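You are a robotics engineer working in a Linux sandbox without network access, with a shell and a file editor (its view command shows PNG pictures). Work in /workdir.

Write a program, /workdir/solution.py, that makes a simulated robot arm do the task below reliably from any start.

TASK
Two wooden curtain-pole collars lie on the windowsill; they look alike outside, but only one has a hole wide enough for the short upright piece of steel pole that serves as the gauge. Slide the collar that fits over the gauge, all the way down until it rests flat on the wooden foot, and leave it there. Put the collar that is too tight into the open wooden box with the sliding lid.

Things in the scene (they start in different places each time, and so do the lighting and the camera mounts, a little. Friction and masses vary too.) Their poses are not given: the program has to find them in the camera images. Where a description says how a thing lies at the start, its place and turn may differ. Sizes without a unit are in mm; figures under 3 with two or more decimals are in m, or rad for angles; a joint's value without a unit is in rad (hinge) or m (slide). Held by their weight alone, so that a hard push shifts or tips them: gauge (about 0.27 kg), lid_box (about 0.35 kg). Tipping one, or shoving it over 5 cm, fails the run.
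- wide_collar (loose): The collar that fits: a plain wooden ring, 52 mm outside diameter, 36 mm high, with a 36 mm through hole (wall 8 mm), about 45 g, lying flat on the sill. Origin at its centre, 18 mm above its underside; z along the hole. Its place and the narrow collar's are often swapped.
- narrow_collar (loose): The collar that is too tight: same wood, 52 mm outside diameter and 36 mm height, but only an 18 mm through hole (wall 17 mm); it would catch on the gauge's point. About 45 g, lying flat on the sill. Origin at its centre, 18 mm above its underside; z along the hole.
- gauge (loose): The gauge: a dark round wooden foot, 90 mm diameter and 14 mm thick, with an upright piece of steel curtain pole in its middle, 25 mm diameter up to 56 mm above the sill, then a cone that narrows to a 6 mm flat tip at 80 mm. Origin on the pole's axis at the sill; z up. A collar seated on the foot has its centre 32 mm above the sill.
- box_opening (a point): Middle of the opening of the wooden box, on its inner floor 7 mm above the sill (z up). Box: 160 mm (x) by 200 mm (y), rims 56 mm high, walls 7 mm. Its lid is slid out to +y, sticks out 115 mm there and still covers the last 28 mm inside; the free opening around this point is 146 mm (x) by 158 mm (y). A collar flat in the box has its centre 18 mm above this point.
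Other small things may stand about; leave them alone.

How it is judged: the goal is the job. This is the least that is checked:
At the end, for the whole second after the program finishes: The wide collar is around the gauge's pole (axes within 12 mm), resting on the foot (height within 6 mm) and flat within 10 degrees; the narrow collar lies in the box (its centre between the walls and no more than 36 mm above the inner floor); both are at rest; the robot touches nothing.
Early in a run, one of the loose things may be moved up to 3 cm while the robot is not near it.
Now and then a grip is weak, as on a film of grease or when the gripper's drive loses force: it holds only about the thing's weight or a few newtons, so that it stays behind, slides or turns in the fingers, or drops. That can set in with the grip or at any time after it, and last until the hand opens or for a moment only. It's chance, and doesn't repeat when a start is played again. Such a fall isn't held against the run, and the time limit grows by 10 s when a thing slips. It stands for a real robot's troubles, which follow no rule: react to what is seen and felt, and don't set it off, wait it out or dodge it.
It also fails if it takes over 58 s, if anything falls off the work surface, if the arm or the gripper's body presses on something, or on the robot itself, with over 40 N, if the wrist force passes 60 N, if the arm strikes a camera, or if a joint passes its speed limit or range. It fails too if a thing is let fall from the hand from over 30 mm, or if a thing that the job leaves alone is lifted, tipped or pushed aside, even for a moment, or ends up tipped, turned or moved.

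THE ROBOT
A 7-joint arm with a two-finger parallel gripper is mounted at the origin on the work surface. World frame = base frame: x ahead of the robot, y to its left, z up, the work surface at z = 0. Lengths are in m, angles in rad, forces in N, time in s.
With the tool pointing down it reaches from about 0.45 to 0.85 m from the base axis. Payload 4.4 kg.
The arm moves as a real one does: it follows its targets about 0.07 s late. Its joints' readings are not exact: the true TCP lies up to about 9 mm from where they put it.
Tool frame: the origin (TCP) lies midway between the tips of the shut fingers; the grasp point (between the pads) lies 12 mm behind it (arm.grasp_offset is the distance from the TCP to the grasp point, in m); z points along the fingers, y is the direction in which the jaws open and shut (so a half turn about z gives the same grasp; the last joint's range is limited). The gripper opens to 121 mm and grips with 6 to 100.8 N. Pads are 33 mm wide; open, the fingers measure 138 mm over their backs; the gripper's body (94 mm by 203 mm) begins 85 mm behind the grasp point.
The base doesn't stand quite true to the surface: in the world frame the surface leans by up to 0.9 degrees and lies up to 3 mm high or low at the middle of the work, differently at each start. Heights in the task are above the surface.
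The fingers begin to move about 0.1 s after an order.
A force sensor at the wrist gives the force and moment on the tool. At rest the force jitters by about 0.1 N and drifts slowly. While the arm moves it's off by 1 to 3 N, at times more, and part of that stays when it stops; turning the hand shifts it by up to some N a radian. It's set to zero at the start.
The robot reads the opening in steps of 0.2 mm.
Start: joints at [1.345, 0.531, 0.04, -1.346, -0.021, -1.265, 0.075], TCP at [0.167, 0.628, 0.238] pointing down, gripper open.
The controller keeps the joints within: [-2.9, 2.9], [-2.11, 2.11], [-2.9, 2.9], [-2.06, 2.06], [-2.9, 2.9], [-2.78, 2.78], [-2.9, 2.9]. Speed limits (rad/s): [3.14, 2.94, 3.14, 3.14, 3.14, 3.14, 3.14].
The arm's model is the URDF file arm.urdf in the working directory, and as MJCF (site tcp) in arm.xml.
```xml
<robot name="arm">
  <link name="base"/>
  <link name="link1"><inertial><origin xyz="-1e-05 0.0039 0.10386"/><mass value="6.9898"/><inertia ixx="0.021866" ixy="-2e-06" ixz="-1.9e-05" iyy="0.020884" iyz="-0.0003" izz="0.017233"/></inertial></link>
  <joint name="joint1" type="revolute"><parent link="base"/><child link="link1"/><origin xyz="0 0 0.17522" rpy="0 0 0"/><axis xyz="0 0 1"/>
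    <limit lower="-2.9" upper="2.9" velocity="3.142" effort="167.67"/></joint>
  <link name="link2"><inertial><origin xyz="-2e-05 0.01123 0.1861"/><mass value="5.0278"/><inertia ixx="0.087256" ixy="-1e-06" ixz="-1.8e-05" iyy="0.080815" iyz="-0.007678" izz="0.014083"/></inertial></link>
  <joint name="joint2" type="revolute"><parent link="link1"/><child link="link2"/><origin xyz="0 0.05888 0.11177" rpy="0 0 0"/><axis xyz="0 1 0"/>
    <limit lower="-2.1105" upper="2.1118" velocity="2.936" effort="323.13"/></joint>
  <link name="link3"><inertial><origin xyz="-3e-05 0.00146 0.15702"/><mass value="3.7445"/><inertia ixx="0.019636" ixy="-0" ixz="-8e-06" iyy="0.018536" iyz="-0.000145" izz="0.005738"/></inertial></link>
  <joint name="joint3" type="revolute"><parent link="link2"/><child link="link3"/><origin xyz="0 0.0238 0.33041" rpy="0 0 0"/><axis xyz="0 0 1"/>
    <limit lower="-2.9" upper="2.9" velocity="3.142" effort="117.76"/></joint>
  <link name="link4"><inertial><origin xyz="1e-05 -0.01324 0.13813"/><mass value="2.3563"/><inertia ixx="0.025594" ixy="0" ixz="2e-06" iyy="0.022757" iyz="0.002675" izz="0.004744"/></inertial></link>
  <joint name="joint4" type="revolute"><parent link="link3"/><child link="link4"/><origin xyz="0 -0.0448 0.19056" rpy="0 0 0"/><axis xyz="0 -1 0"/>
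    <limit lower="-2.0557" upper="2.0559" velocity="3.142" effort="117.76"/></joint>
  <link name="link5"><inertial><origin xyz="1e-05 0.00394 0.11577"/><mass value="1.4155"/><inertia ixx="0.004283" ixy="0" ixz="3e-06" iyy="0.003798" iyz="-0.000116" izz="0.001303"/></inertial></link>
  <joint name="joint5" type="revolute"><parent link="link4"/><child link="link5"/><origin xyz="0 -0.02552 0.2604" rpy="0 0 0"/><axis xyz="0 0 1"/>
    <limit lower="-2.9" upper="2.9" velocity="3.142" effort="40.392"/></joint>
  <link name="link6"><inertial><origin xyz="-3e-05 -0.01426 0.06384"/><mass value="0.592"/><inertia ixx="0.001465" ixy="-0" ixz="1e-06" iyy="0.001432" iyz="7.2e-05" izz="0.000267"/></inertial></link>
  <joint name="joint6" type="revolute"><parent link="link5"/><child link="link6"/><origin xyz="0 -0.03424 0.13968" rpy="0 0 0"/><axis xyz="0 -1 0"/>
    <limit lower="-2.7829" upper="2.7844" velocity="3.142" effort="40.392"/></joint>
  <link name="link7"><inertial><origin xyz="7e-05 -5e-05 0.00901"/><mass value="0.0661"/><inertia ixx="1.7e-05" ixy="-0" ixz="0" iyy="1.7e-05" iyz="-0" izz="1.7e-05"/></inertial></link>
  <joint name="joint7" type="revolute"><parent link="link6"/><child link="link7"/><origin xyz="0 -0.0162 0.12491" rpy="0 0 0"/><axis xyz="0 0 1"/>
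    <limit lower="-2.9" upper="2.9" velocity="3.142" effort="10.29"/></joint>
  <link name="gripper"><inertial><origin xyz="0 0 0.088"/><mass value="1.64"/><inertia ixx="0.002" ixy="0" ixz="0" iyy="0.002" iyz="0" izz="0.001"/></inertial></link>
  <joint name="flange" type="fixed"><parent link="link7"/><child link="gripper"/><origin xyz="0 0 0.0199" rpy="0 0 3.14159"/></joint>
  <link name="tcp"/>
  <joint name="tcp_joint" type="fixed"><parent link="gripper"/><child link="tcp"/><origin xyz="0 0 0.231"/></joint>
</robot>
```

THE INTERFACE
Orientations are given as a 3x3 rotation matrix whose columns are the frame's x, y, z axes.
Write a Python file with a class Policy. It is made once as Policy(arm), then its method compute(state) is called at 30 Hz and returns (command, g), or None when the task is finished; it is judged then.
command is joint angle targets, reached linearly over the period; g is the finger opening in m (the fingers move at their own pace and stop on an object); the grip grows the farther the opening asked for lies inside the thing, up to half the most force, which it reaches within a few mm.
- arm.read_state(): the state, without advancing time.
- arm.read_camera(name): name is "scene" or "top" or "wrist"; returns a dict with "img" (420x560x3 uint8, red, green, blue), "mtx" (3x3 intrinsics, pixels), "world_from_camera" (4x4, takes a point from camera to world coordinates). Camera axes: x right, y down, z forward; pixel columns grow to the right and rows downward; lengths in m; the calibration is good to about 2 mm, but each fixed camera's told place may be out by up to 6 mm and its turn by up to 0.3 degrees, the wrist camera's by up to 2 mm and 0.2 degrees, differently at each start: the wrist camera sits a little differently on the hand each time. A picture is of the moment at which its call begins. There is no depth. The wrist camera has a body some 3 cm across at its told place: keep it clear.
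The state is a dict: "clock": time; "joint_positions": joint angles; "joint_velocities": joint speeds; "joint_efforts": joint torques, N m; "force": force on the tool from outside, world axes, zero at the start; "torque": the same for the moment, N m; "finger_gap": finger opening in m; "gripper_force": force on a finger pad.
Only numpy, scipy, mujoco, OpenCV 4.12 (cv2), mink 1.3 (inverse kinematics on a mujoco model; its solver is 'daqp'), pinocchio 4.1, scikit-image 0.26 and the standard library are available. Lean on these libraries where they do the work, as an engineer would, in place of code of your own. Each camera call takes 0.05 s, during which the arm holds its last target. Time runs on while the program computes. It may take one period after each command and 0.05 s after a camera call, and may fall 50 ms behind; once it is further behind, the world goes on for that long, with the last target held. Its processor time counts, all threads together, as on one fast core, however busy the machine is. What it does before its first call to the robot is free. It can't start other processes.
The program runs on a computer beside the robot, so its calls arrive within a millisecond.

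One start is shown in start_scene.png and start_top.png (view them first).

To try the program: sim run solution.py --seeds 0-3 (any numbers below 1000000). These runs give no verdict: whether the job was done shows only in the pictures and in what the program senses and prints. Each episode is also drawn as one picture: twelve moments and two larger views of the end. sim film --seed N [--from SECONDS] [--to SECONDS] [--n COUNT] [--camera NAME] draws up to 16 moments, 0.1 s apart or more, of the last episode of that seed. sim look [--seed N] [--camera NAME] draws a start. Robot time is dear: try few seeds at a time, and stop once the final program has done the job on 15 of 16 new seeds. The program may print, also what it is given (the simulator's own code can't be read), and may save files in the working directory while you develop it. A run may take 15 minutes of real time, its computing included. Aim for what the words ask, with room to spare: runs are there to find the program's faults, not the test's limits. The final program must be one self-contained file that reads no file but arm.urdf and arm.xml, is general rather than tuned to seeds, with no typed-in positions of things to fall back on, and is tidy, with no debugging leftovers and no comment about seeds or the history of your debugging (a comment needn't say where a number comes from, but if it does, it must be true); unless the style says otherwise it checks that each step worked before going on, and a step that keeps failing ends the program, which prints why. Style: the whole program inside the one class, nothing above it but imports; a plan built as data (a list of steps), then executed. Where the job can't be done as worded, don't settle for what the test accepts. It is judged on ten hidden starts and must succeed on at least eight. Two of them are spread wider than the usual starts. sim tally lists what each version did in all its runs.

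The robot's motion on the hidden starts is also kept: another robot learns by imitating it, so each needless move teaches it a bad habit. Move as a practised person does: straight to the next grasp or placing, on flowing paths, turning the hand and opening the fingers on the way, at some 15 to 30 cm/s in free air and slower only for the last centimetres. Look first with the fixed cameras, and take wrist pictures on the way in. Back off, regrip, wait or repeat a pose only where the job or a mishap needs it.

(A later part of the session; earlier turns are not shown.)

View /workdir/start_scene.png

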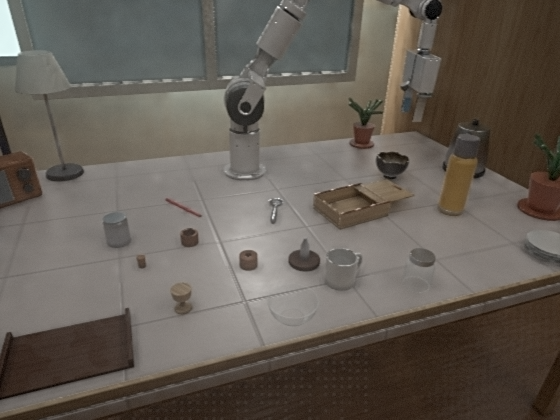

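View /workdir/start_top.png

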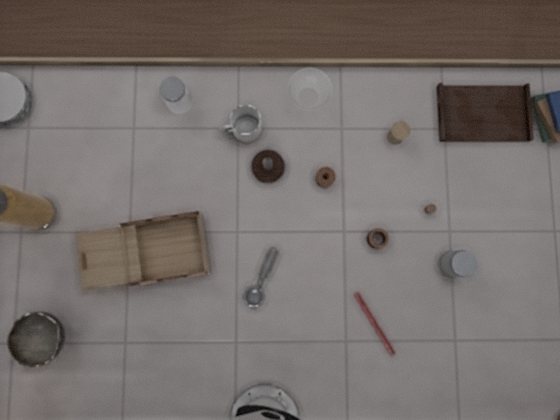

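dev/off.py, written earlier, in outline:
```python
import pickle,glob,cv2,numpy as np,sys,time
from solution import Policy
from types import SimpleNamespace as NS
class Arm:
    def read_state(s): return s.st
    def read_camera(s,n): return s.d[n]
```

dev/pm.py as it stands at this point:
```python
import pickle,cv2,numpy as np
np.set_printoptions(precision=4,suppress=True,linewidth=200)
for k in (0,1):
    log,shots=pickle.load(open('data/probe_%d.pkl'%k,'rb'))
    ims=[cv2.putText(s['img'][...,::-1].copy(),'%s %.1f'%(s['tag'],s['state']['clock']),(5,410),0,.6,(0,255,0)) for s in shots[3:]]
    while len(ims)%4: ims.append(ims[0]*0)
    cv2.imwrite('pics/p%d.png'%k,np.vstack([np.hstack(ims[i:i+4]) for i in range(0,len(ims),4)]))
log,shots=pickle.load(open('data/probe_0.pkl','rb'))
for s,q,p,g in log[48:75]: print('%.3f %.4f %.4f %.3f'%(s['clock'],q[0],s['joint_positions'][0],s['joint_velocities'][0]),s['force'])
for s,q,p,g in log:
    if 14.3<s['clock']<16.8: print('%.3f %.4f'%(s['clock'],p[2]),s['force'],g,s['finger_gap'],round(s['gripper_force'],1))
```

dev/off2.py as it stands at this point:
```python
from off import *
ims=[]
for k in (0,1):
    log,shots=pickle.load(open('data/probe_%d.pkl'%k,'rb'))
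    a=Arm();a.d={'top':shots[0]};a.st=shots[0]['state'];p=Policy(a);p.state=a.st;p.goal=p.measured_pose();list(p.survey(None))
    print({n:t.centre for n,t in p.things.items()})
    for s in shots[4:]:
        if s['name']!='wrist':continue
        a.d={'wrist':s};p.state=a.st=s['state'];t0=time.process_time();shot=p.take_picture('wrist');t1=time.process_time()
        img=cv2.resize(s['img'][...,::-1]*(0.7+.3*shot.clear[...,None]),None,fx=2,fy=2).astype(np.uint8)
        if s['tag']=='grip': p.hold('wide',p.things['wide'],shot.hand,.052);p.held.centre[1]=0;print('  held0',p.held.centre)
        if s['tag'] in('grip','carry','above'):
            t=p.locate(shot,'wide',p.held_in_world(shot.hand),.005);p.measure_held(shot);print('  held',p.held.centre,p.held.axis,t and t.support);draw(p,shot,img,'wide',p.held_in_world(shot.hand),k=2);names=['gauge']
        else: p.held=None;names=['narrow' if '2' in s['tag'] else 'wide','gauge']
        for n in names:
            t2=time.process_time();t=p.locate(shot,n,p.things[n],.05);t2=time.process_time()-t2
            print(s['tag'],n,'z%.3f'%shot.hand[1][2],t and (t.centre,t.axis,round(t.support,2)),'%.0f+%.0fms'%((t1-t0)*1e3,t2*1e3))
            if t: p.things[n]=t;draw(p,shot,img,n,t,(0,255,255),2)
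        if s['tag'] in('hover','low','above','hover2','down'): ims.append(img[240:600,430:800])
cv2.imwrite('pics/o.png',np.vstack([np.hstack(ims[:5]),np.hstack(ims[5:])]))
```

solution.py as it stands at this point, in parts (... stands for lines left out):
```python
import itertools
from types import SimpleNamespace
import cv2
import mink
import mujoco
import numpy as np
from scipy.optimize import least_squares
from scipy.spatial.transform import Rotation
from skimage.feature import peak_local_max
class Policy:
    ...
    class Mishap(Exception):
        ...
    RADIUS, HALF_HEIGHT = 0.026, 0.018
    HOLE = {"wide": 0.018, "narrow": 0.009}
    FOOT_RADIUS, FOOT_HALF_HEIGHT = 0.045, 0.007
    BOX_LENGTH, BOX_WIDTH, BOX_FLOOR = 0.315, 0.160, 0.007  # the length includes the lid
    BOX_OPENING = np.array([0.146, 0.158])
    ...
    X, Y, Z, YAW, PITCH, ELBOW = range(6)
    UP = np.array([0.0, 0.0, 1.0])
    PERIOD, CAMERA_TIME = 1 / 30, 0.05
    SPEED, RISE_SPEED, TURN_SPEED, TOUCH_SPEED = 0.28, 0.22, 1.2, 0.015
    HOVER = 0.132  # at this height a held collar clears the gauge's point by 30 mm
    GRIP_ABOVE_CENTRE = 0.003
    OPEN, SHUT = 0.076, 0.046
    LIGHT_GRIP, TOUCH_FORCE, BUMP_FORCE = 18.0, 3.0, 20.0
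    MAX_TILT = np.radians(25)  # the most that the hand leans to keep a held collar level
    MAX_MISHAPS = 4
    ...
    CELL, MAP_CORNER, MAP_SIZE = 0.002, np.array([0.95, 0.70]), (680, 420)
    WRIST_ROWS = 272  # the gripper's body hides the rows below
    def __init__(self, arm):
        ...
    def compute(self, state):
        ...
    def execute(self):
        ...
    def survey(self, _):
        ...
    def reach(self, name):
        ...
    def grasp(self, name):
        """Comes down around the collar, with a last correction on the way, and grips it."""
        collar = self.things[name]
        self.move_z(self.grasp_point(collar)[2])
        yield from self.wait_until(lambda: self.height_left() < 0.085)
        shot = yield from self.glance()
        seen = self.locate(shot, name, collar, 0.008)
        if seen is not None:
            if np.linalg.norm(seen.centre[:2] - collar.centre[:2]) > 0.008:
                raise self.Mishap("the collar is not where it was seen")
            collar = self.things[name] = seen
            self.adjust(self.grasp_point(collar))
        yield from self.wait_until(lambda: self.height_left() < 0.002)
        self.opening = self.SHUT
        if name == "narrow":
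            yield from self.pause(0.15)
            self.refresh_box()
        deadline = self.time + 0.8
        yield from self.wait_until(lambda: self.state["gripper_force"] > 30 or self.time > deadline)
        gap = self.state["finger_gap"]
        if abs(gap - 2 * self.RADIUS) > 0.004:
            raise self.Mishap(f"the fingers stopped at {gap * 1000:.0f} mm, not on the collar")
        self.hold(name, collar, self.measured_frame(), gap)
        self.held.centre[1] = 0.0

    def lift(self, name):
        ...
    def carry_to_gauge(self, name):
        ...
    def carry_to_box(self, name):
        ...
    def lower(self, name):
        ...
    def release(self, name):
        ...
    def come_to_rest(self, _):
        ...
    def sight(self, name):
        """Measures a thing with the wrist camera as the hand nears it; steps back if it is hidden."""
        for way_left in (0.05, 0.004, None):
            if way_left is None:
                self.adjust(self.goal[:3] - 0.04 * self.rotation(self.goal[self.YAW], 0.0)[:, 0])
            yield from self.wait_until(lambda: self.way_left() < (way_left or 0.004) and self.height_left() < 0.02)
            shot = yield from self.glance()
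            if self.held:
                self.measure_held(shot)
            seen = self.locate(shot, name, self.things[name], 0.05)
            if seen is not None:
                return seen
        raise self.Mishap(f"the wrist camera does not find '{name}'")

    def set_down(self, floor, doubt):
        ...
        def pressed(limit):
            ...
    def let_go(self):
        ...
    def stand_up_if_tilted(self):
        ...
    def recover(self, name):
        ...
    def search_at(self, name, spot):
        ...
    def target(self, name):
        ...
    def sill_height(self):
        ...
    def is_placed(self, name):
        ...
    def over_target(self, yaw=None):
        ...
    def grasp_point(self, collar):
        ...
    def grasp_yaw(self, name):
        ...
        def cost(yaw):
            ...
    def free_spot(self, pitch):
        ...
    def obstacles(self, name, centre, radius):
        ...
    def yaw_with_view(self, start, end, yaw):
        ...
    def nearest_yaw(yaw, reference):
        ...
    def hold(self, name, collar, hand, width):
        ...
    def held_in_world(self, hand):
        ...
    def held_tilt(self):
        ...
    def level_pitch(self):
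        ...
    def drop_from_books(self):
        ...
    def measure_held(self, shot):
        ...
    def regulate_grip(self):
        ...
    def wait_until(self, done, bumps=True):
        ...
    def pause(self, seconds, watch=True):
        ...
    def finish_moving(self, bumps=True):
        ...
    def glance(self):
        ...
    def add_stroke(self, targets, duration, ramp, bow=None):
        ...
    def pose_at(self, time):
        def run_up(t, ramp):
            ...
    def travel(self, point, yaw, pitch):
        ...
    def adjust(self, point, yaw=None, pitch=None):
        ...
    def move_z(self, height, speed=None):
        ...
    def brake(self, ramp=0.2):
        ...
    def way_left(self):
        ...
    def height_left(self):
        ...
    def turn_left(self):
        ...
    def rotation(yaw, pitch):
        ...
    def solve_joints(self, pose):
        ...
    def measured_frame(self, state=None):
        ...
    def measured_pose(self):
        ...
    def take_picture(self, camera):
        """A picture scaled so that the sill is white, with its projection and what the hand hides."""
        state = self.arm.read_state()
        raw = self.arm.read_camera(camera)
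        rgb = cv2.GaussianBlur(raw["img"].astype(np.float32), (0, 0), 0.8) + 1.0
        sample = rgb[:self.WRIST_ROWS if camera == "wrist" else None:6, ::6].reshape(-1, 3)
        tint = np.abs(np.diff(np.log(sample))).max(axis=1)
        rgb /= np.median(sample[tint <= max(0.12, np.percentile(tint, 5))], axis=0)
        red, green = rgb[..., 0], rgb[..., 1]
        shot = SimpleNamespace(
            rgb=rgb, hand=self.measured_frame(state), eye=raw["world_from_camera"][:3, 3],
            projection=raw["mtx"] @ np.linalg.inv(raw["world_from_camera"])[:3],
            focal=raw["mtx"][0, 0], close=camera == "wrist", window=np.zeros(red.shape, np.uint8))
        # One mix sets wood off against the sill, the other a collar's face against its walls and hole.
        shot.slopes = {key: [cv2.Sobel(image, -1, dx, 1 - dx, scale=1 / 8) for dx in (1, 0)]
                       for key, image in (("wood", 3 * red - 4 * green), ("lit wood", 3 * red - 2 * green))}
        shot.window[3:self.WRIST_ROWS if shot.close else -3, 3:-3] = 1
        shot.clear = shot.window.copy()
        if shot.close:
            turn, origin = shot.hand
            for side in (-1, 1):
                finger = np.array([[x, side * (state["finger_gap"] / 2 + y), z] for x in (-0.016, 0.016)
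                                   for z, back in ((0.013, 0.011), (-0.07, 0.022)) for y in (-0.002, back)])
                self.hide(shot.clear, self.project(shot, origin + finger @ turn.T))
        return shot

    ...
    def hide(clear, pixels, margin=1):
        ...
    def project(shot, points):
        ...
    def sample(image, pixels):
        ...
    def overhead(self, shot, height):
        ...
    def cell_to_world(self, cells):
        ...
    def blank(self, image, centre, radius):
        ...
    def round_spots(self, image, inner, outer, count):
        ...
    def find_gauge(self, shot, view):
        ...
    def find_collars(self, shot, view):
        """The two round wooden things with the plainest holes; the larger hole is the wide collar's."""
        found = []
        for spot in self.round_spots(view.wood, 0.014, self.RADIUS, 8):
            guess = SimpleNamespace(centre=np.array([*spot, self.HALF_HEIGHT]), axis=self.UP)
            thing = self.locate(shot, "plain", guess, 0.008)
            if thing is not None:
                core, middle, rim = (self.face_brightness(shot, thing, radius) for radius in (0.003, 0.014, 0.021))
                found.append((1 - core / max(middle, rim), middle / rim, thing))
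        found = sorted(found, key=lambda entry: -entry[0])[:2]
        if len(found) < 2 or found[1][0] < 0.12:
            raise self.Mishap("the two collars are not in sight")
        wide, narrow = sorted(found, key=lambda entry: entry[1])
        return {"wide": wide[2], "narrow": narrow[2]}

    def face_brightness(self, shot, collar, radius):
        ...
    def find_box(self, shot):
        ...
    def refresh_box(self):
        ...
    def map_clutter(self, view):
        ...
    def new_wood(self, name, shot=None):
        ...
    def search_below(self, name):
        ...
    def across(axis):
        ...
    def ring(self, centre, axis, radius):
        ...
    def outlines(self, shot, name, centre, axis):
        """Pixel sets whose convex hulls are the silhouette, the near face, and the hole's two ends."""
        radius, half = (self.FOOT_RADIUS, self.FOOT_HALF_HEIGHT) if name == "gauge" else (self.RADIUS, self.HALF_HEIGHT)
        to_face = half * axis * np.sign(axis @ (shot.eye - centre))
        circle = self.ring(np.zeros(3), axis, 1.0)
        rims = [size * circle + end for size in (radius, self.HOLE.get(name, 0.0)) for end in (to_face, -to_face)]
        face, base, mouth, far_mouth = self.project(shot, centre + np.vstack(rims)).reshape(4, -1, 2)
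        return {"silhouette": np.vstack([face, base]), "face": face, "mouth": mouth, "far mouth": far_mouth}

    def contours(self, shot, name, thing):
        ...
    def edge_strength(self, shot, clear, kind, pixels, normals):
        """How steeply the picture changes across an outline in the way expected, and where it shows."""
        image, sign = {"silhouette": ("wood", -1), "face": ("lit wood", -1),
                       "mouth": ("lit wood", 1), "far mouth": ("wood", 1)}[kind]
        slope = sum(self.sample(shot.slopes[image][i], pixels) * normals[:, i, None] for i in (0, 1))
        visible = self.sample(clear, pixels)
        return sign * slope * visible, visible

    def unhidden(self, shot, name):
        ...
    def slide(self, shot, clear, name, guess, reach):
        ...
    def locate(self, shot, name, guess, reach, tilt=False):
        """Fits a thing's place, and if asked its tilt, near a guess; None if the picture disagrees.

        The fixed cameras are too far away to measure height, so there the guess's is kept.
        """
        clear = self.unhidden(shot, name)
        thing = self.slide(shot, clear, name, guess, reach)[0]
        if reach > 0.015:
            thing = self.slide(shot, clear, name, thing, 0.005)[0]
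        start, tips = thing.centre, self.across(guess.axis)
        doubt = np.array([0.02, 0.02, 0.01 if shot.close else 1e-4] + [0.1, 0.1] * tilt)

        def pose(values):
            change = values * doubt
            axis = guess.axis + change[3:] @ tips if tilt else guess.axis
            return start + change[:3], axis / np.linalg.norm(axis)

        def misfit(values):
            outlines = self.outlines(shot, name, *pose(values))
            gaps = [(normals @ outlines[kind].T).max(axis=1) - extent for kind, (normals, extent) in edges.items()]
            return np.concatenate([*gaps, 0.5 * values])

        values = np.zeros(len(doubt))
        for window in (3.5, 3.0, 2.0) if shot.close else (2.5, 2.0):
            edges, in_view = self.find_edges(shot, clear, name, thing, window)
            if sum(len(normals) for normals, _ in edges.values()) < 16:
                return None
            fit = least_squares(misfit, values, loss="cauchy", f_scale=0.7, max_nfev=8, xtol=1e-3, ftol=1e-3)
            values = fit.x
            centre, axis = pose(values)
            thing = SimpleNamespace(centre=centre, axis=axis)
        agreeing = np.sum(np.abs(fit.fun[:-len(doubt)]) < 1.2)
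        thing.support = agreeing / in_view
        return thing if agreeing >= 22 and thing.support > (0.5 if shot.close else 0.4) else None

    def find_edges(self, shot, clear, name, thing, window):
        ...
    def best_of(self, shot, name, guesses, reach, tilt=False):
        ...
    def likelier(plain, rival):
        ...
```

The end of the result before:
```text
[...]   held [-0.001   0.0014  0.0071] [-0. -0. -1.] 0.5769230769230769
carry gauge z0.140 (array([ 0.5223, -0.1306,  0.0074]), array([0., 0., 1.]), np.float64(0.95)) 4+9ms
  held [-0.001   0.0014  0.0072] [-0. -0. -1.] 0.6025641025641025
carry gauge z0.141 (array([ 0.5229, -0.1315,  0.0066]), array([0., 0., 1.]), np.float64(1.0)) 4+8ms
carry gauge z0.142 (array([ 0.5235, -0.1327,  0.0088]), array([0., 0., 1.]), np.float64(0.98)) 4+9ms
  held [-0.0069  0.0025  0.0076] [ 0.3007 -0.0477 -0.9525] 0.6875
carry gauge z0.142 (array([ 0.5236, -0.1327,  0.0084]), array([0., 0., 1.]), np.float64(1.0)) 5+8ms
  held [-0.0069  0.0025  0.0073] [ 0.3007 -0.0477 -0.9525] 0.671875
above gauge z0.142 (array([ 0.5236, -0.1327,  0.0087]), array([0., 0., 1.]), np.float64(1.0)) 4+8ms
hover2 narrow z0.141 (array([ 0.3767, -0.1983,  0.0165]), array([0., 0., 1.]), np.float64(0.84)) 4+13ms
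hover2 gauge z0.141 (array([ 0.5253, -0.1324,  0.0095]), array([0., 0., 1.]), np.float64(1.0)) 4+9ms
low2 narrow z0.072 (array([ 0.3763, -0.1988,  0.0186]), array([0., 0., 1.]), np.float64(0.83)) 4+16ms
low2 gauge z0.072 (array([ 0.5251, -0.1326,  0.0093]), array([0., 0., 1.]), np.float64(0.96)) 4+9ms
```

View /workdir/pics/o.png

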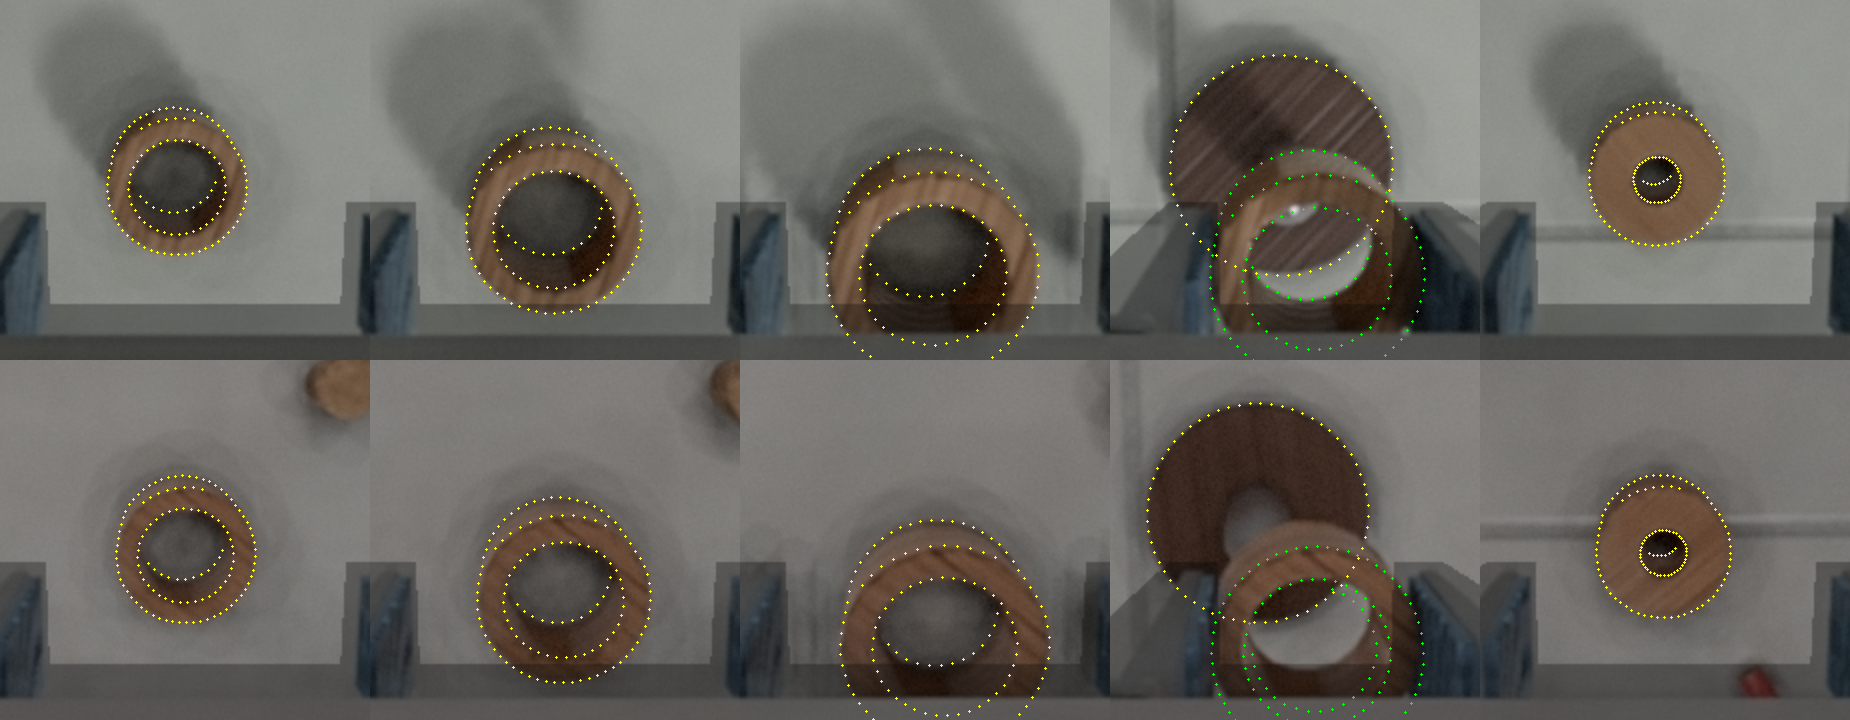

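```bash
cd /workdir; cat > dev/off3.py <<'E'
from off import *
ims=[]
for k in (0,1):
    log,shots=pickle.load(open('data/probe_%d.pkl'%k,'rb'))
    row=[]
    for s in shots[4:]:
        if s['name']!='wrist' or s['tag'] not in('grip','above'):continue
        a=Arm();p=Policy(a);a.d={'wrist':s};p.state=a.st=s['state'];shot=p.take_picture('wrist')
        p.held=NS(name='wide',width=.052,centre=np.array([[.0023,.0015,.0066],[-.001,.0014,.0072]][k]),axis=np.array([0,0,1.]))
        th=p.held_in_world(shot.hand);Z=5
        img=cv2.resize(s['img'][...,::-1],None,fx=Z,fy=Z,interpolation=cv2.INTER_CUBIC)
        off=np.arange(-3,3.1,.25)
        for kind,(pts,n) in p.contours(shot,'wide',th).items():
            st,v=p.edge_strength(shot,shot.window,kind,pts[:,None]+off[:,None]*n[:,None],n)
            for q,m,x in zip(pts,n,st):
                cv2.circle(img,tuple(((q+.5)*Z).astype(int)),1,(255,255,255),-1)
                cv2.circle(img,tuple(((q+m*off[x.argmax()]+.5)*Z).astype(int)),2,(0,255,0) if x.max()>.035 else (0,0,255),-1)
        row.append(img[180*Z:290*Z,245*Z:385*Z])
    ims.append(np.hstack(row))
cv2.imwrite('pics/o.png',np.vstack(ims))
E
python3 dev/off3.py
```

View /workdir/pics/o.png

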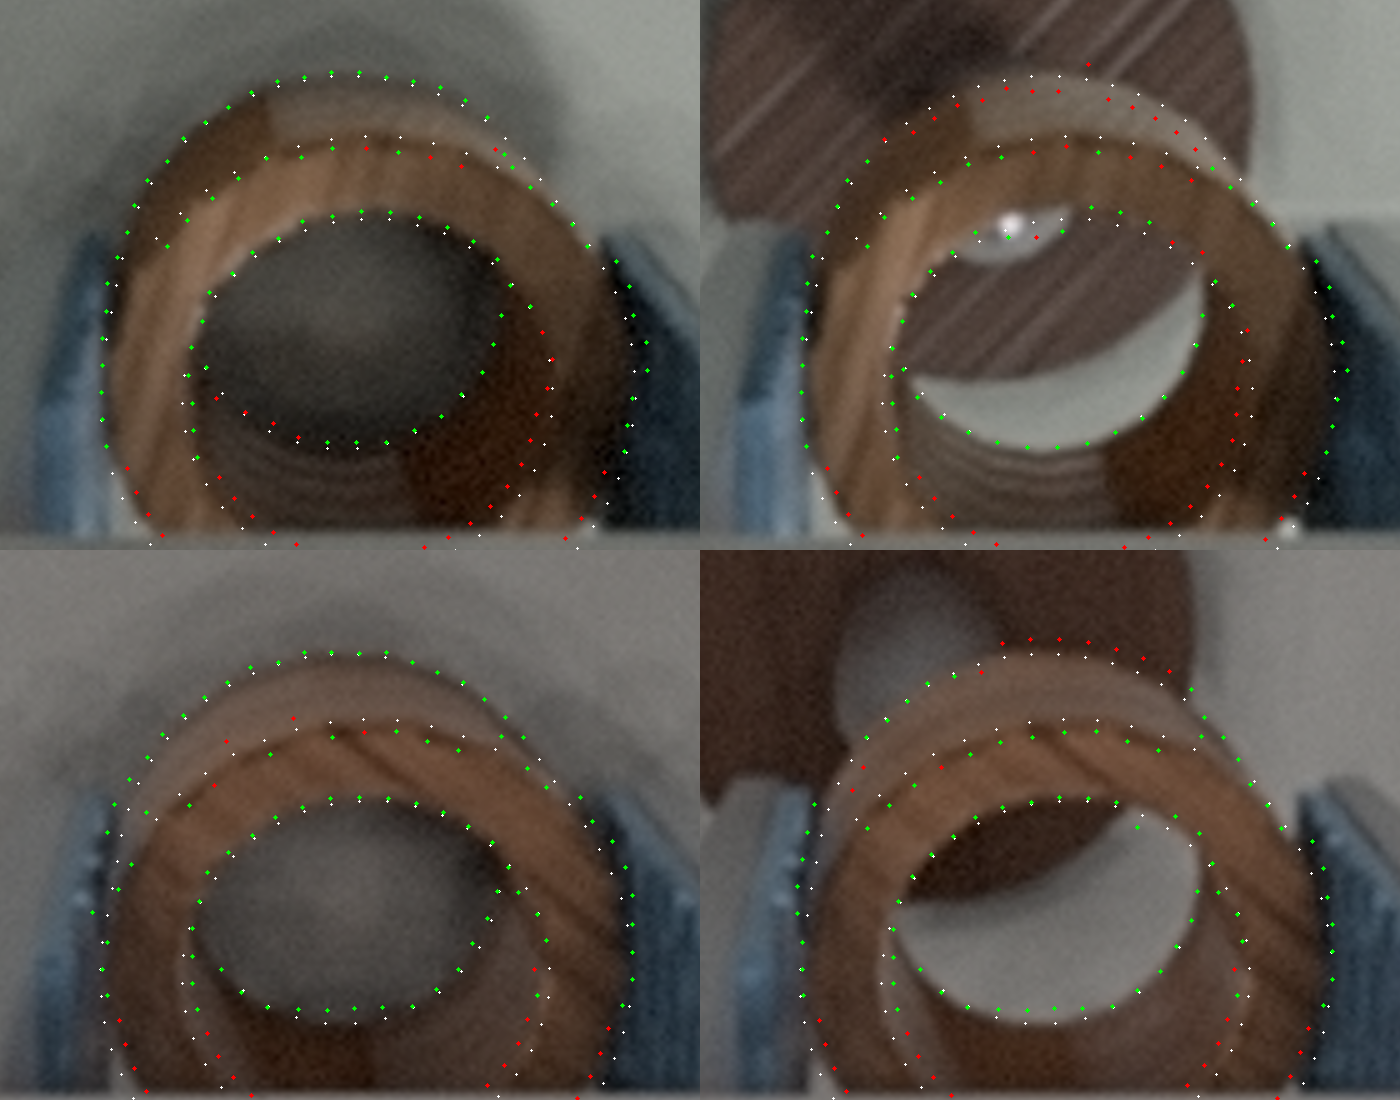

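```bash
cd /workdir; python3 - <<'E'
s=open('solution.py').read()
def rep(a,b,n=1):
    global s
    assert s.count(a)>=1,a
    s=s.replace(a,b)
rep('''        image, sign = {"silhouette": ("wood", -1), "face": ("lit wood", -1),
                       "mouth": ("lit wood", 1), "far mouth": ("wood", 1)}[kind]
        slope = sum(self.sample(shot.slopes[image][i], pixels) * normals[:, i, None] for i in (0, 1))
        visible = self.sample(clear, pixels)
        return sign * slope * visible, visible
''','''        inward = normals if "mouth" in kind else -normals
        slopes = self.sample(shot.slopes, pixels)
        wood, lit_wood = (slopes[..., i] * inward[:, :1] + slopes[..., i + 1] * inward[:, 1:] for i in (0, 2))
        visible = self.sample(clear, pixels)
        return np.maximum(wood, lit_wood) * visible, visible
''')
rep('How steeply the picture changes across an outline in the way expected, and where it shows.','How steeply the picture turns to wood on entering the thing, and where that can be seen.')
rep('''        shot.slopes = {key: [cv2.Sobel(image, -1, dx, 1 - dx, scale=1 / 8) for dx in (1, 0)]
                       for key, image in (("wood", 3 * red - 4 * green), ("lit wood", 3 * red - 2 * green))}
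''','''        shot.slopes = cv2.merge([cv2.Sobel(mix, -1, dx, 1 - dx, scale=1 / 8)
                                 for mix in (3 * red - 4 * green, 3 * red - 2 * green) for dx in (1, 0)])
''')
rep('''        rims = [size * circle + end for size in (radius, self.HOLE.get(name, 0.0)) for end in (to_face, -to_face)]
        face, base, mouth, far_mouth = self.project(shot, centre + np.vstack(rims)).reshape(4, -1, 2)
        return {"silhouette": np.vstack([face, base]), "face": face, "mouth": mouth, "far mouth": far_mouth}
''','''        hole, wall = self.HOLE.get(name, 0.0), 1 - self.BEVEL / half
        rims = [size * circle + end * to_face for size, end in
                ((radius, wall), (radius, -wall), (radius - self.BEVEL, 1), (hole, 1), (hole, -1))]
        top, base, face, mouth, far_mouth = self.project(shot, centre + np.vstack(rims)).reshape(5, -1, 2)
        return {"silhouette": np.vstack([top, base]), "face": face, "mouth": mouth, "far mouth": far_mouth}
''')
rep('''    HOLE = {''','''    BEVEL = 0.0008
    HOLE = {''')
rep('''np.abs(fit.fun[:-len(doubt)]) < 1.2)''','''np.abs(fit.fun[:-len(doubt)]) < (1.5 if shot.close else 1.2))''')
rep('(0.5 if shot.close else 0.4)','0.55')
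rep('''key=lambda entry: -entry[0])[:2]''','''key=lambda entry: -entry[0] * entry[2].support)[:2]''')
open('solution.py','w').write(s)
E
export OMP_NUM_THREADS=1; python3 dev/off.py | cut -c1-170; python3 dev/off2.py | grep -v 'gauge.*None'
```

```text
0 0.12s g1.00 [-0.1414  0.9899]  [0.38 -0.20 s1.00 h0.58 w1.07] [0.53 -0.31 s1.00 h0.42 w0.77] [0.73 -0.35 s0.77 h-0.01 w1.08]
1 0.12s g1.00 [0.2652 0.9642]  [0.54 -0.29 s0.97 h0.50 w0.69] [0.37 -0.36 s1.00 h0.52 w1.05] [0.79 -0.41 s0.80 h-0.02 w1.07]
2 0.11s g0.89 [0.0555 0.9985]  [0.49 -0.16 s0.91 h0.36 w1.10] [0.41 -0.44 s0.97 h0.50 w0.65] [0.80 -0.36 s0.78 h0.01 w1.04]
3 0.12s g1.00 [0.175  0.9846]  [0.54 -0.26 s1.00 h0.46 w1.05] [0.42 -0.14 s0.97 h0.27 w0.83] [0.75 -0.38 s0.70 h-0.00 w1.07]
4 0.12s g1.00 [0.1915 0.9815]  [0.51 -0.15 s0.95 h0.54 w1.08] [0.60 -0.28 s1.00 h0.34 w0.75] [0.80 -0.42 s0.80 h0.01 w1.08]
5 0.12s g1.00 [0.2793 0.9602]  [0.47 -0.24 s0.88 h0.51 w1.09] [0.66 -0.19 s1.00 h0.52 w0.74] [0.81 -0.42 s0.67 h-0.00 w1.08]
6 0.12s g0.89 [0.0971 0.9953]  [0.47 -0.20 s0.94 h0.47 w1.04] [0.61 -0.10 s1.00 h0.34 w0.81] [0.77 -0.38 s0.67 h-0.01 w1.06]
7 0.12s g1.00 [-0.1993  0.9799]  [0.51 -0.13 s0.91 h0.54 w1.06] [0.60 -0.25 s1.00 h0.38 w0.78] [0.78 -0.36 s0.75 h-0.01 w1.10]
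8 0.11s g1.00 [0.2    0.9798]  [0.56 -0.38 s1.00 h0.41 w1.08] [0.37 -0.26 s1.00 h0.29 w0.85] [0.76 -0.39 s0.66 h-0.01 w1.07]
9 0.12s g1.00 [-0.1961  0.9806]  [0.59 -0.20 s1.00 h0.47 w1.06] [0.49 -0.22 s0.92 h0.35 w0.79] [0.78 -0.42 s0.80 h-0.02 w1.08]
10 0.12s g1.00 [-0.2484  0.9687]  [0.42 -0.38 s1.00 h0.49 w1.08] [0.53 -0.13 s1.00 h0.43 w0.78] [0.82 -0.36 s0.80 h-0.02 w1.09]
11 0.11s g1.00 [0.0725 0.9974]  [0.40 -0.33 s0.94 h0.48 w1.04] [0.50 -0.30 s0.86 h0.51 w0.71] [0.79 -0.39 s0.69 h0.00 w1.08]
12 0.12s g1.00 [0.2195 0.9756]  [0.51 -0.28 s1.00 h0.57 w1.10] [0.59 -0.22 s1.00 h0.43 w0.78] [0.77 -0.42 s0.78 h-0.01 w1.06]
13 0.12s g1.00 [0.0933 0.9956]  [0.55 -0.20 s1.00 h0.34 w1.06] [0.54 -0.09 s0.94 h0.36 w0.80] [0.78 -0.34 s0.75 h-0.01 w1.05]
14 0.11s g1.00 [0.29  0.957]  [0.65 -0.26 s1.00 h0.38 w1.05] [0.38 -0.23 s0.94 h0.37 w0.78] [0.81 -0.35 s0.91 h0.02 w1.06]
15 0.12s g1.00 [-0.1087  0.9941]  [0.52 -0.27 s1.00 h0.48 w1.07] [0.42 -0.26 s1.00 h0.38 w0.74] [0.79 -0.40 s0.75 h-0.03 w1.08]
16 0.12s g1.00 [-0.206   0.9785]  [0.35 -0.31 s0.94 h0.60 w0.71] [0.59 -0.19 s1.00 h0.44 w1.06] [0.79 -0.39 s0.70 h0.01 w1.06]
17 0.12s g1.00 [-0.0665  0.9978]  [0.60 -0.24 s1.00 h0.36 w1.04] [0.38 -0.38 s0.97 h0.35 w0.78] [0.73 -0.41 s0.64 h-0.01 w1.05]
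18 0.12s g1.00 [-0.013   0.9999]  [0.55 -0.24 s0.91 h0.46 w1.07] [0.47 -0.33 s0.97 h0.35 w0.85] [0.82 -0.37 s0.80 h-0.01 w1.09]
19 0.12s g1.00 [-0.0375  0.9993]  [0.66 -0.21 s1.00 h0.50 w1.06] [0.57 -0.26 s0.97 h0.32 w0.79] [0.73 -0.38 s0.84 h-0.01 w1.05]
20 0.11s g0.84 [-0.2032  0.9791]  [0.66 -0.18 s0.78 h0.49 w1.07] [0.44 -0.27 s0.86 h0.52 w0.71] [0.73 -0.38 s0.72 h-0.01 w1.07]
21 0.12s g1.00 [0.2334 0.9724]  [0.52 -0.30 s0.95 h0.44 w1.07] [0.61 -0.17 s0.94 h0.44 w0.76] [0.79 -0.38 s0.78 h0.01 w1.11]
22 0.12s g1.00 [-0.2922  0.9564]  [0.47 -0.36 s1.00 h0.35 w1.03] [0.79 -0.35 s0.78 h-0.01 w1.09] [0.54 -0.28 s0.94 h0.32 w0.84]
23 0.12s g1.00 [0.1644 0.9864]  [0.53 -0.13 s0.95 h0.57 w1.06] [0.59 -0.26 s1.00 h0.40 w0.76] [0.78 -0.38 s0.80 h0.01 w1.06]
24 0.13s g1.00 [0.2425 0.9701]  [0.59 -0.19 s1.00 h0.39 w0.71] [0.44 -0.28 s1.00 h0.34 w1.04] [0.72 -0.41 s0.78 h0.00 w1.06]
{'gauge': array([ 0.4608, -0.0282,  0.007 ]), 'wide': array([ 0.6106, -0.0931,  0.018 ]), 'narrow': array([ 0.4692, -0.1986,  0.018 ]), 'box': array([0.6124, 0.2911, 0.007 ])}
in wide z0.152 (array([ 0.6146, -0.0933,  0.0179]), array([0., 0., 1.]), np.float64(0.92)) 4+16ms
in wide z0.136 (array([ 0.6137, -0.0922,  0.0185]), array([0., 0., 1.]), np.float64(0.87)) 4+16ms
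in wide z0.132 (array([ 0.6135, -0.0917,  0.0186]), array([0., 0., 1.]), np.float64(0.85)) 4+17ms
hover wide z0.132 (array([ 0.6134, -0.0918,  0.0187]), array([0., 0., 1.]), np.float64(0.86)) 4+16ms
low wide z0.072 (array([ 0.6134, -0.0921,  0.0211]), array([0., 0., 1.]), np.float64(0.82)) 4+24ms
down wide z0.029 (array([ 0.6131, -0.0924,  0.0212]), array([0., 0., 1.]), np.float64(0.78)) 5+23ms
  held0 [0.0025 0.     0.0082]
  held [0.0028 0.0015 0.0071] [-0. -0. -1.] 0.7282608695652174
  held [0.0024 0.0014 0.0062] [-0. -0. -1.] 0.7032967032967034
  held [0.0025 0.0015 0.007 ] [-0. -0. -1.] 0.6847826086956522
  held [0.0029 0.0015 0.0053] [-0. -0. -1.] 0.6195652173913043
carry gauge z0.142 (array([ 0.4641, -0.0258,  0.0174]), array([0., 0., 1.]), np.float64(0.96)) 4+11ms
  held [0.0028 0.0014 0.0054] [-0. -0. -1.] 0.6847826086956522
carry gauge z0.142 (array([ 0.4643, -0.0255,  0.0119]), array([0., 0., 1.]), np.float64(0.97)) 4+11ms
  held [0.0029 0.0014 0.0049] [-0. -0. -1.] 0.7032967032967034
above gauge z0.142 (array([ 0.4643, -0.0254,  0.0126]), array([0., 0., 1.]), np.float64(0.97)) 5+11ms
hover2 narrow z0.141 (array([ 0.4719, -0.1978,  0.0186]), array([0., 0., 1.]), np.float64(0.92)) 4+16ms
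hover2 gauge z0.141 (array([ 0.4642, -0.0242,  0.0098]), array([0., 0., 1.]), np.float64(0.92)) 4+11ms
low2 narrow z0.072 (array([ 0.4718, -0.198 ,  0.0213]), array([0., 0., 1.]), np.float64(0.95)) 4+20ms
low2 gauge z0.072 (array([ 0.4637, -0.0243,  0.0101]), array([0., 0., 1.]), np.float64(0.93)) 4+11ms
{'gauge': array([ 0.5158, -0.1465,  0.007 ]), 'wide': array([ 0.5341, -0.3079,  0.018 ]), 'narrow': array([ 0.3785, -0.1965,  0.018 ]), 'box': array([0.6046, 0.2256, 0.007 ])}
in wide z0.152 (array([ 0.535 , -0.3109,  0.0163]), array([0., 0., 1.]), np.float64(0.92)) 4+16ms
in gauge z0.152 (array([ 0.5241, -0.1331,  0.0087]), array([0., 0., 1.]), np.float64(1.0)) 4+11ms
in wide z0.136 (array([ 0.5344, -0.3095,  0.018 ]), array([0., 0., 1.]), np.float64(0.91)) 4+17ms
in gauge z0.136 (array([ 0.5229, -0.1315,  0.0084]), array([0., 0., 1.]), np.float64(1.0)) 4+11ms
in wide z0.131 (array([ 0.5341, -0.3092,  0.0182]), array([0., 0., 1.]), np.float64(0.88)) 4+16ms
in gauge z0.131 (array([ 0.5226, -0.1317,  0.0101]), array([0., 0., 1.]), np.float64(0.94)) 4+10ms
hover wide z0.132 (array([ 0.5342, -0.3092,  0.0186]), array([0., 0., 1.]), np.float64(0.85)) 4+16ms
hover gauge z0.132 (array([ 0.5225, -0.1316,  0.0099]), array([0., 0., 1.]), np.float64(0.94)) 4+9ms
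low wide z0.072 (array([ 0.5338, -0.3094,  0.0199]), array([0., 0., 1.]), np.float64(0.92)) 5+20ms
low gauge z0.072 (array([ 0.5226, -0.133 ,  0.013 ]), array([0., 0., 1.]), np.float64(1.0)) 5+11ms
down wide z0.029 (array([ 0.5335, -0.3097,  0.0199]), array([0., 0., 1.]), np.float64(0.9)) 5+25ms
  held0 [-0.001   0.      0.0096]
  held [-0.0004  0.001   0.0068] [-0. -0. -1.] 0.8414634146341463
  held [-0.001   0.0013  0.0098] [-0. -0. -1.] 0.8780487804878049
carry gauge z0.140 (array([ 0.5227, -0.1315,  0.0096]), array([0., 0., 1.]), np.float64(0.98)) 4+11ms
  held [-0.0005  0.0012  0.0075] [-0. -0. -1.] 0.9259259259259259
carry gauge z0.141 (array([ 0.5231, -0.1318,  0.0081]), array([0., 0., 1.]), np.float64(1.0)) 4+12ms
  held [-0.0005  0.0013  0.0071] [-0. -0. -1.] 0.9012345679012346
carry gauge z0.142 (array([ 0.5235, -0.1327,  0.0098]), array([0., 0., 1.]), np.float64(1.0)) 4+11ms
  held [-0.0003  0.001   0.0059] [-0. -0. -1.] 0.8888888888888888
carry gauge z0.142 (array([ 0.5236, -0.1327,  0.0095]), array([0., 0., 1.]), np.float64(1.0)) 4+10ms
  held [-0.0003  0.0011  0.0059] [-0. -0. -1.] 0.9012345679012346
above gauge z0.142 (array([ 0.5236, -0.1327,  0.0096]), array([0., 0., 1.]), np.float64(1.0)) 5+11ms
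hover2 narrow z0.141 (array([ 0.3769, -0.1983,  0.0175]), array([0., 0., 1.]), np.float64(0.99)) 4+14ms
hover2 gauge z0.141 (array([ 0.5251, -0.1326,  0.0106]), array([0., 0., 1.]), np.float64(1.0)) 4+10ms
low2 narrow z0.072 (array([ 0.3765, -0.1987,  0.0195]), array([0., 0., 1.]), np.float64(0.95)) 4+19ms
low2 gauge z0.072 (array([ 0.5248, -0.1329,  0.0106]), array([0., 0., 1.]), np.float64(1.0)) 4+12ms
```

```bash
cd /workdir; python3 - <<'E'
s=open('solution.py').read()
a='''        if seen is not None:
            self.hold(name, seen, shot.hand, self.held.width)
'''
assert a in s
s=s.replace(a,'''        if seen is not None:
            depth = self.held.centre[2]
            self.hold(name, seen, shot.hand, self.held.width)
            if abs(self.held.centre[2] - depth) < 0.005:  # within the doubt of a half-hidden outline
                self.held.centre[2] = depth
''')
open('solution.py','w').write(s)
E
cat > dev/wrap.py <<'E'

import pickle, time, os
Base = Policy
np.set_printoptions(precision=4, suppress=True, linewidth=200)
class Spy:
    def __init__(s, arm): s.a=arm; s.grasp_offset=arm.grasp_offset; s.shots=[]
    def read_state(s): s.st=s.a.read_state(); return s.st
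    def read_camera(s,n):
        c=s.a.read_camera(n); s.shots.append(dict(c,name=n,state=s.st,fits=[])); return c
class Policy(Base):
    def __init__(s, arm):
        Base.__init__(s, Spy(arm)); s.log=[]; s.depth=0; s.fired=False
    def locate(s, shot, name, guess, reach, tilt=False):
        t=Base.locate(s,shot,name,guess,reach,tilt)
        s.arm.shots[-1]['fits'].append((name,t and dict(vars(t)),dict(vars(guess))))
        if shot.close and VERBOSE: print('   %.2f %s'%(s.state['clock'],name), t and (((t.centre-shot.hand[1])@shot.hand[0] if s.held and s.held.name==name else t.centre),round(float(t.support),2), t.axis if tilt else ''))
        return t
    def set_down(s, floor, doubt):
        e=yield from Base.set_down(s,floor,doubt)
        print('   %.2f touch err %.1f mm F %.1f grip %.1f'%(s.state['clock'],e*1e3,s.state['force'][2],s.state['gripper_force']), s.held.centre, 'floor %.4f'%floor); return e
    def compute(s, st):
        r=Base.compute(s,st)
        if r is not None:
            r=fault(s,st,r)
            s.log.append((st,r,s.pose_at(s.time),s.measured_pose()))
        if r is None or (st['clock']>56 and not hasattr(s,'saved')):
            s.saved=1
            key=hash(s.arm.shots[0]['world_from_camera'].round(5).tobytes().hex().__len__())
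            fn='/workdir/data/%s_%d.pkl'%(TAG,int(abs(s.arm.shots[0]['world_from_camera'][:3,3].prod())*1e9)%100000)
            pickle.dump((s.log,s.arm.shots),open(fn,'wb')); print('   ',fn)
        return r
E
cat > dev/mk.sh <<'E'
# usage: mk.sh TAG VERBOSE [faultfile]
cd /workdir; (cat solution.py; echo; echo "TAG='$1'; VERBOSE=$2"; if [ -n "$3" ]; then cat $3; else echo "def fault(s,st,r): return r"; fi; cat dev/wrap.py) > dev/logged_$1.py
E
sh dev/mk.sh a 1; sim run dev/logged_a.py --seeds 0-3
```

```text
seed 0: ran (16.81 s, 0.09 s of it while the program computed)
  peaks (forces smoothed over 0.04 s; joint_speed as a share of its limit): {'wrist_N': 15.24, 'joint_speed': 0.35}
  printed:
       3.98 wide (array([ 0.5341, -0.3086,  0.0176]), 0.9, '')
       4.46 wide (array([ 0.5335, -0.3084,  0.0178]), 0.91, '')
       6.31 wide (array([0.0001, 0.0012, 0.    ]), 0.9, '')
       6.31 gauge (array([ 0.523, -0.132,  0.009]), 1.0, '')
       6.66 wide (array([ 0.0003,  0.0011, -0.0012]), 0.83, '')
       6.66 gauge (array([ 0.5232, -0.1326,  0.0088]), 1.0, '')
       8.14 touch err -1.2 mm F 8.2 grip 18.2 [0.0003 0.0011 0.0035] floor 0.0158
       8.74 wide (array([ 0.5229, -0.1327,  0.0347]), 0.78, '')
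       9.49 narrow (array([ 0.376 , -0.1987,  0.0165]), 0.86, '')
       10.01 narrow (array([ 0.3769, -0.1992,  0.0185]), 0.93, '')
       13.04 narrow (array([-0.0008,  0.0011,  0.0003]), 0.64, '')
       14.49 touch err 4.1 mm F 10.7 grip 17.7 [-0.0008  0.0011  0.0034] floor 0.0088
       15.12 narrow (array([0.6039, 0.2245, 0.0322]), 0.82, '')
    Done at 15.5 s: wide collar on the gauge, narrow one in the box.
        /workdir/data/a_3433.pkl
seed 1: ran (19.57 s, 0.09 s of it while the program computed)
  peaks (forces smoothed over 0.04 s; joint_speed as a share of its limit): {'wrist_N': 17.92, 'joint_speed': 0.28}
  printed:
       4.44 wide (array([ 0.4155, -0.4621,  0.0184]), 0.69, '')
       5.06 wide (array([ 0.4147, -0.4611,  0.0185]), 0.86, '')
       8.14 wide (array([ 0.0005, -0.0005,  0.0019]), 0.68, '')
       8.14 gauge (array([0.4649, 0.0566, 0.0019]), 0.89, '')
       8.43 wide (array([ 0.001 , -0.0009, -0.0011]), 0.73, '')
       8.43 gauge (array([0.4649, 0.0543, 0.0077]), 0.97, '')
       10.01 touch err -2.6 mm F 16.7 grip 17.6 [ 0.001  -0.0009  0.0035] floor 0.0147
       10.64 wide (array([0.4652, 0.0543, 0.0347]), 0.7, '')
       11.59 narrow (array([ 0.5053, -0.1564,  0.0138]), 0.95, '')
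       12.11 narrow (array([ 0.5057, -0.1556,  0.015 ]), 0.85, '')
       15.28 narrow (array([ 0.0001, -0.    ,  0.0054]), 0.76, '')
       17.23 touch err -3.6 mm F 12.0 grip 17.9 [ 0.0001 -0.      0.0034] floor 0.0077
       17.89 narrow (array([0.5474, 0.3353, 0.0249]), 0.89, '')
    Done at 18.3 s: wide collar on the gauge, narrow one in the box.
        /workdir/data/a_53600.pkl
seed 2: ran (18.42 s, 0.11 s of it while the program computed)
  peaks (forces smoothed over 0.04 s; joint_speed as a share of its limit): {'wrist_N': 20.75, 'joint_speed': 0.21}
  printed:
       3.92 wide (array([ 0.5433, -0.2933,  0.0147]), 0.89, '')
       4.41 wide (array([ 0.5431, -0.2916,  0.015 ]), 0.89, '')
       6.59 wide (array([-0.0002,  0.001 , -0.0008]), 0.7, '')
       6.59 gauge (array([ 0.536 , -0.0436,  0.0019]), 1.0, '')
       6.91 wide (array([ 0.0003,  0.0011, -0.0015]), 0.66, '')
       6.91 gauge (array([ 0.5363, -0.0462,  0.0073]), 1.0, '')
       8.43 touch err -1.5 mm F 21.8 grip 18.2 [0.0003 0.0011 0.0035] floor 0.0143
       9.06 wide (array([ 0.536 , -0.0465,  0.033 ]), 0.74, '')
       10.54 narrow (array([ 0.3747, -0.3397,  0.0128]), 0.94, '')
       10.96 narrow (array([ 0.3753, -0.3385,  0.0123]), 0.94, '')
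       14.59 narrow (array([0.0005, 0.0014, 0.0022]), 0.62, '')
       16.07 touch err 3.4 mm F 10.3 grip 18.1 [0.0005 0.0014 0.0036] floor 0.0073
       16.74 narrow (array([0.4358, 0.2669, 0.0306]), 0.87, '')
    Done at 17.1 s: wide collar on the gauge, narrow one in the box.
        /workdir/data/a_57550.pkl
seed 3: ran (17.52 s, 0.33 s of it while the program computed)
  peaks (forces smoothed over 0.04 s; joint_speed as a share of its limit): {'wrist_N': 22.86, 'joint_speed': 0.26}
  printed:
       3.45 wide (array([ 0.4256, -0.141 ,  0.0123]), 0.82, '')
       3.90 wide (array([ 0.4254, -0.1411,  0.0128]), 0.81, '')
       5.65 wide (array([-0.0007,  0.0008,  0.0006]), 0.83, '')
       5.65 gauge (array([ 0.518 , -0.0849,  0.0052]), 0.98, '')
       5.97 wide (array([-0.    ,  0.0006, -0.0016]), 0.75, '')
       5.97 gauge (array([ 0.517 , -0.0851,  0.0059]), 1.0, '')
       7.35 touch err 1.3 mm F 26.0 grip 50.4 [-0.      0.0006 -0.0016] floor 0.0129
       7.98 wide (array([ 0.5169, -0.0854,  0.0312]), 0.61, '')
       8.80 narrow (array([ 0.548 , -0.2553,  0.016 ]), 0.92, '')
       9.28 narrow (array([ 0.5473, -0.2553,  0.015 ]), 0.79, '')
       12.65 narrow None
       12.65 narrow None
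       12.65 narrow None
       12.65 narrow None
       14.30 touch err 0.7 mm F 4.9 grip 17.7 [-0.0003  0.      0.0033] floor 0.0059
       14.97 narrow None
    15.0 s, release (narrow): the collar is not seen where it was put
       15.95 narrow (array([0.5387, 0.3037, 0.032 ]), 0.59, '')
       15.95 narrow None
       15.95 narrow None
       15.95 narrow (array([0.5389, 0.3034, 0.0324]), 0.6, array([-0.0119,  0.0127,  0.9998]))
       15.95 narrow None
       15.95 narrow None
       15.95 narrow None
       15.95 narrow None
       15.95 narrow None
    Done at 15.9 s: wide collar on the gauge, narrow one in the box.
        /workdir/data/a_28614.pkl
seed 0 drawn, picture: /workdir/pics/film_31_0.png
seed 1 drawn, picture: /workdir/pics/film_31_1.png
seed 2 drawn, picture: /workdir/pics/film_31_2.png
seed 3 drawn, picture: /workdir/pics/film_31_3.png
4 run
```

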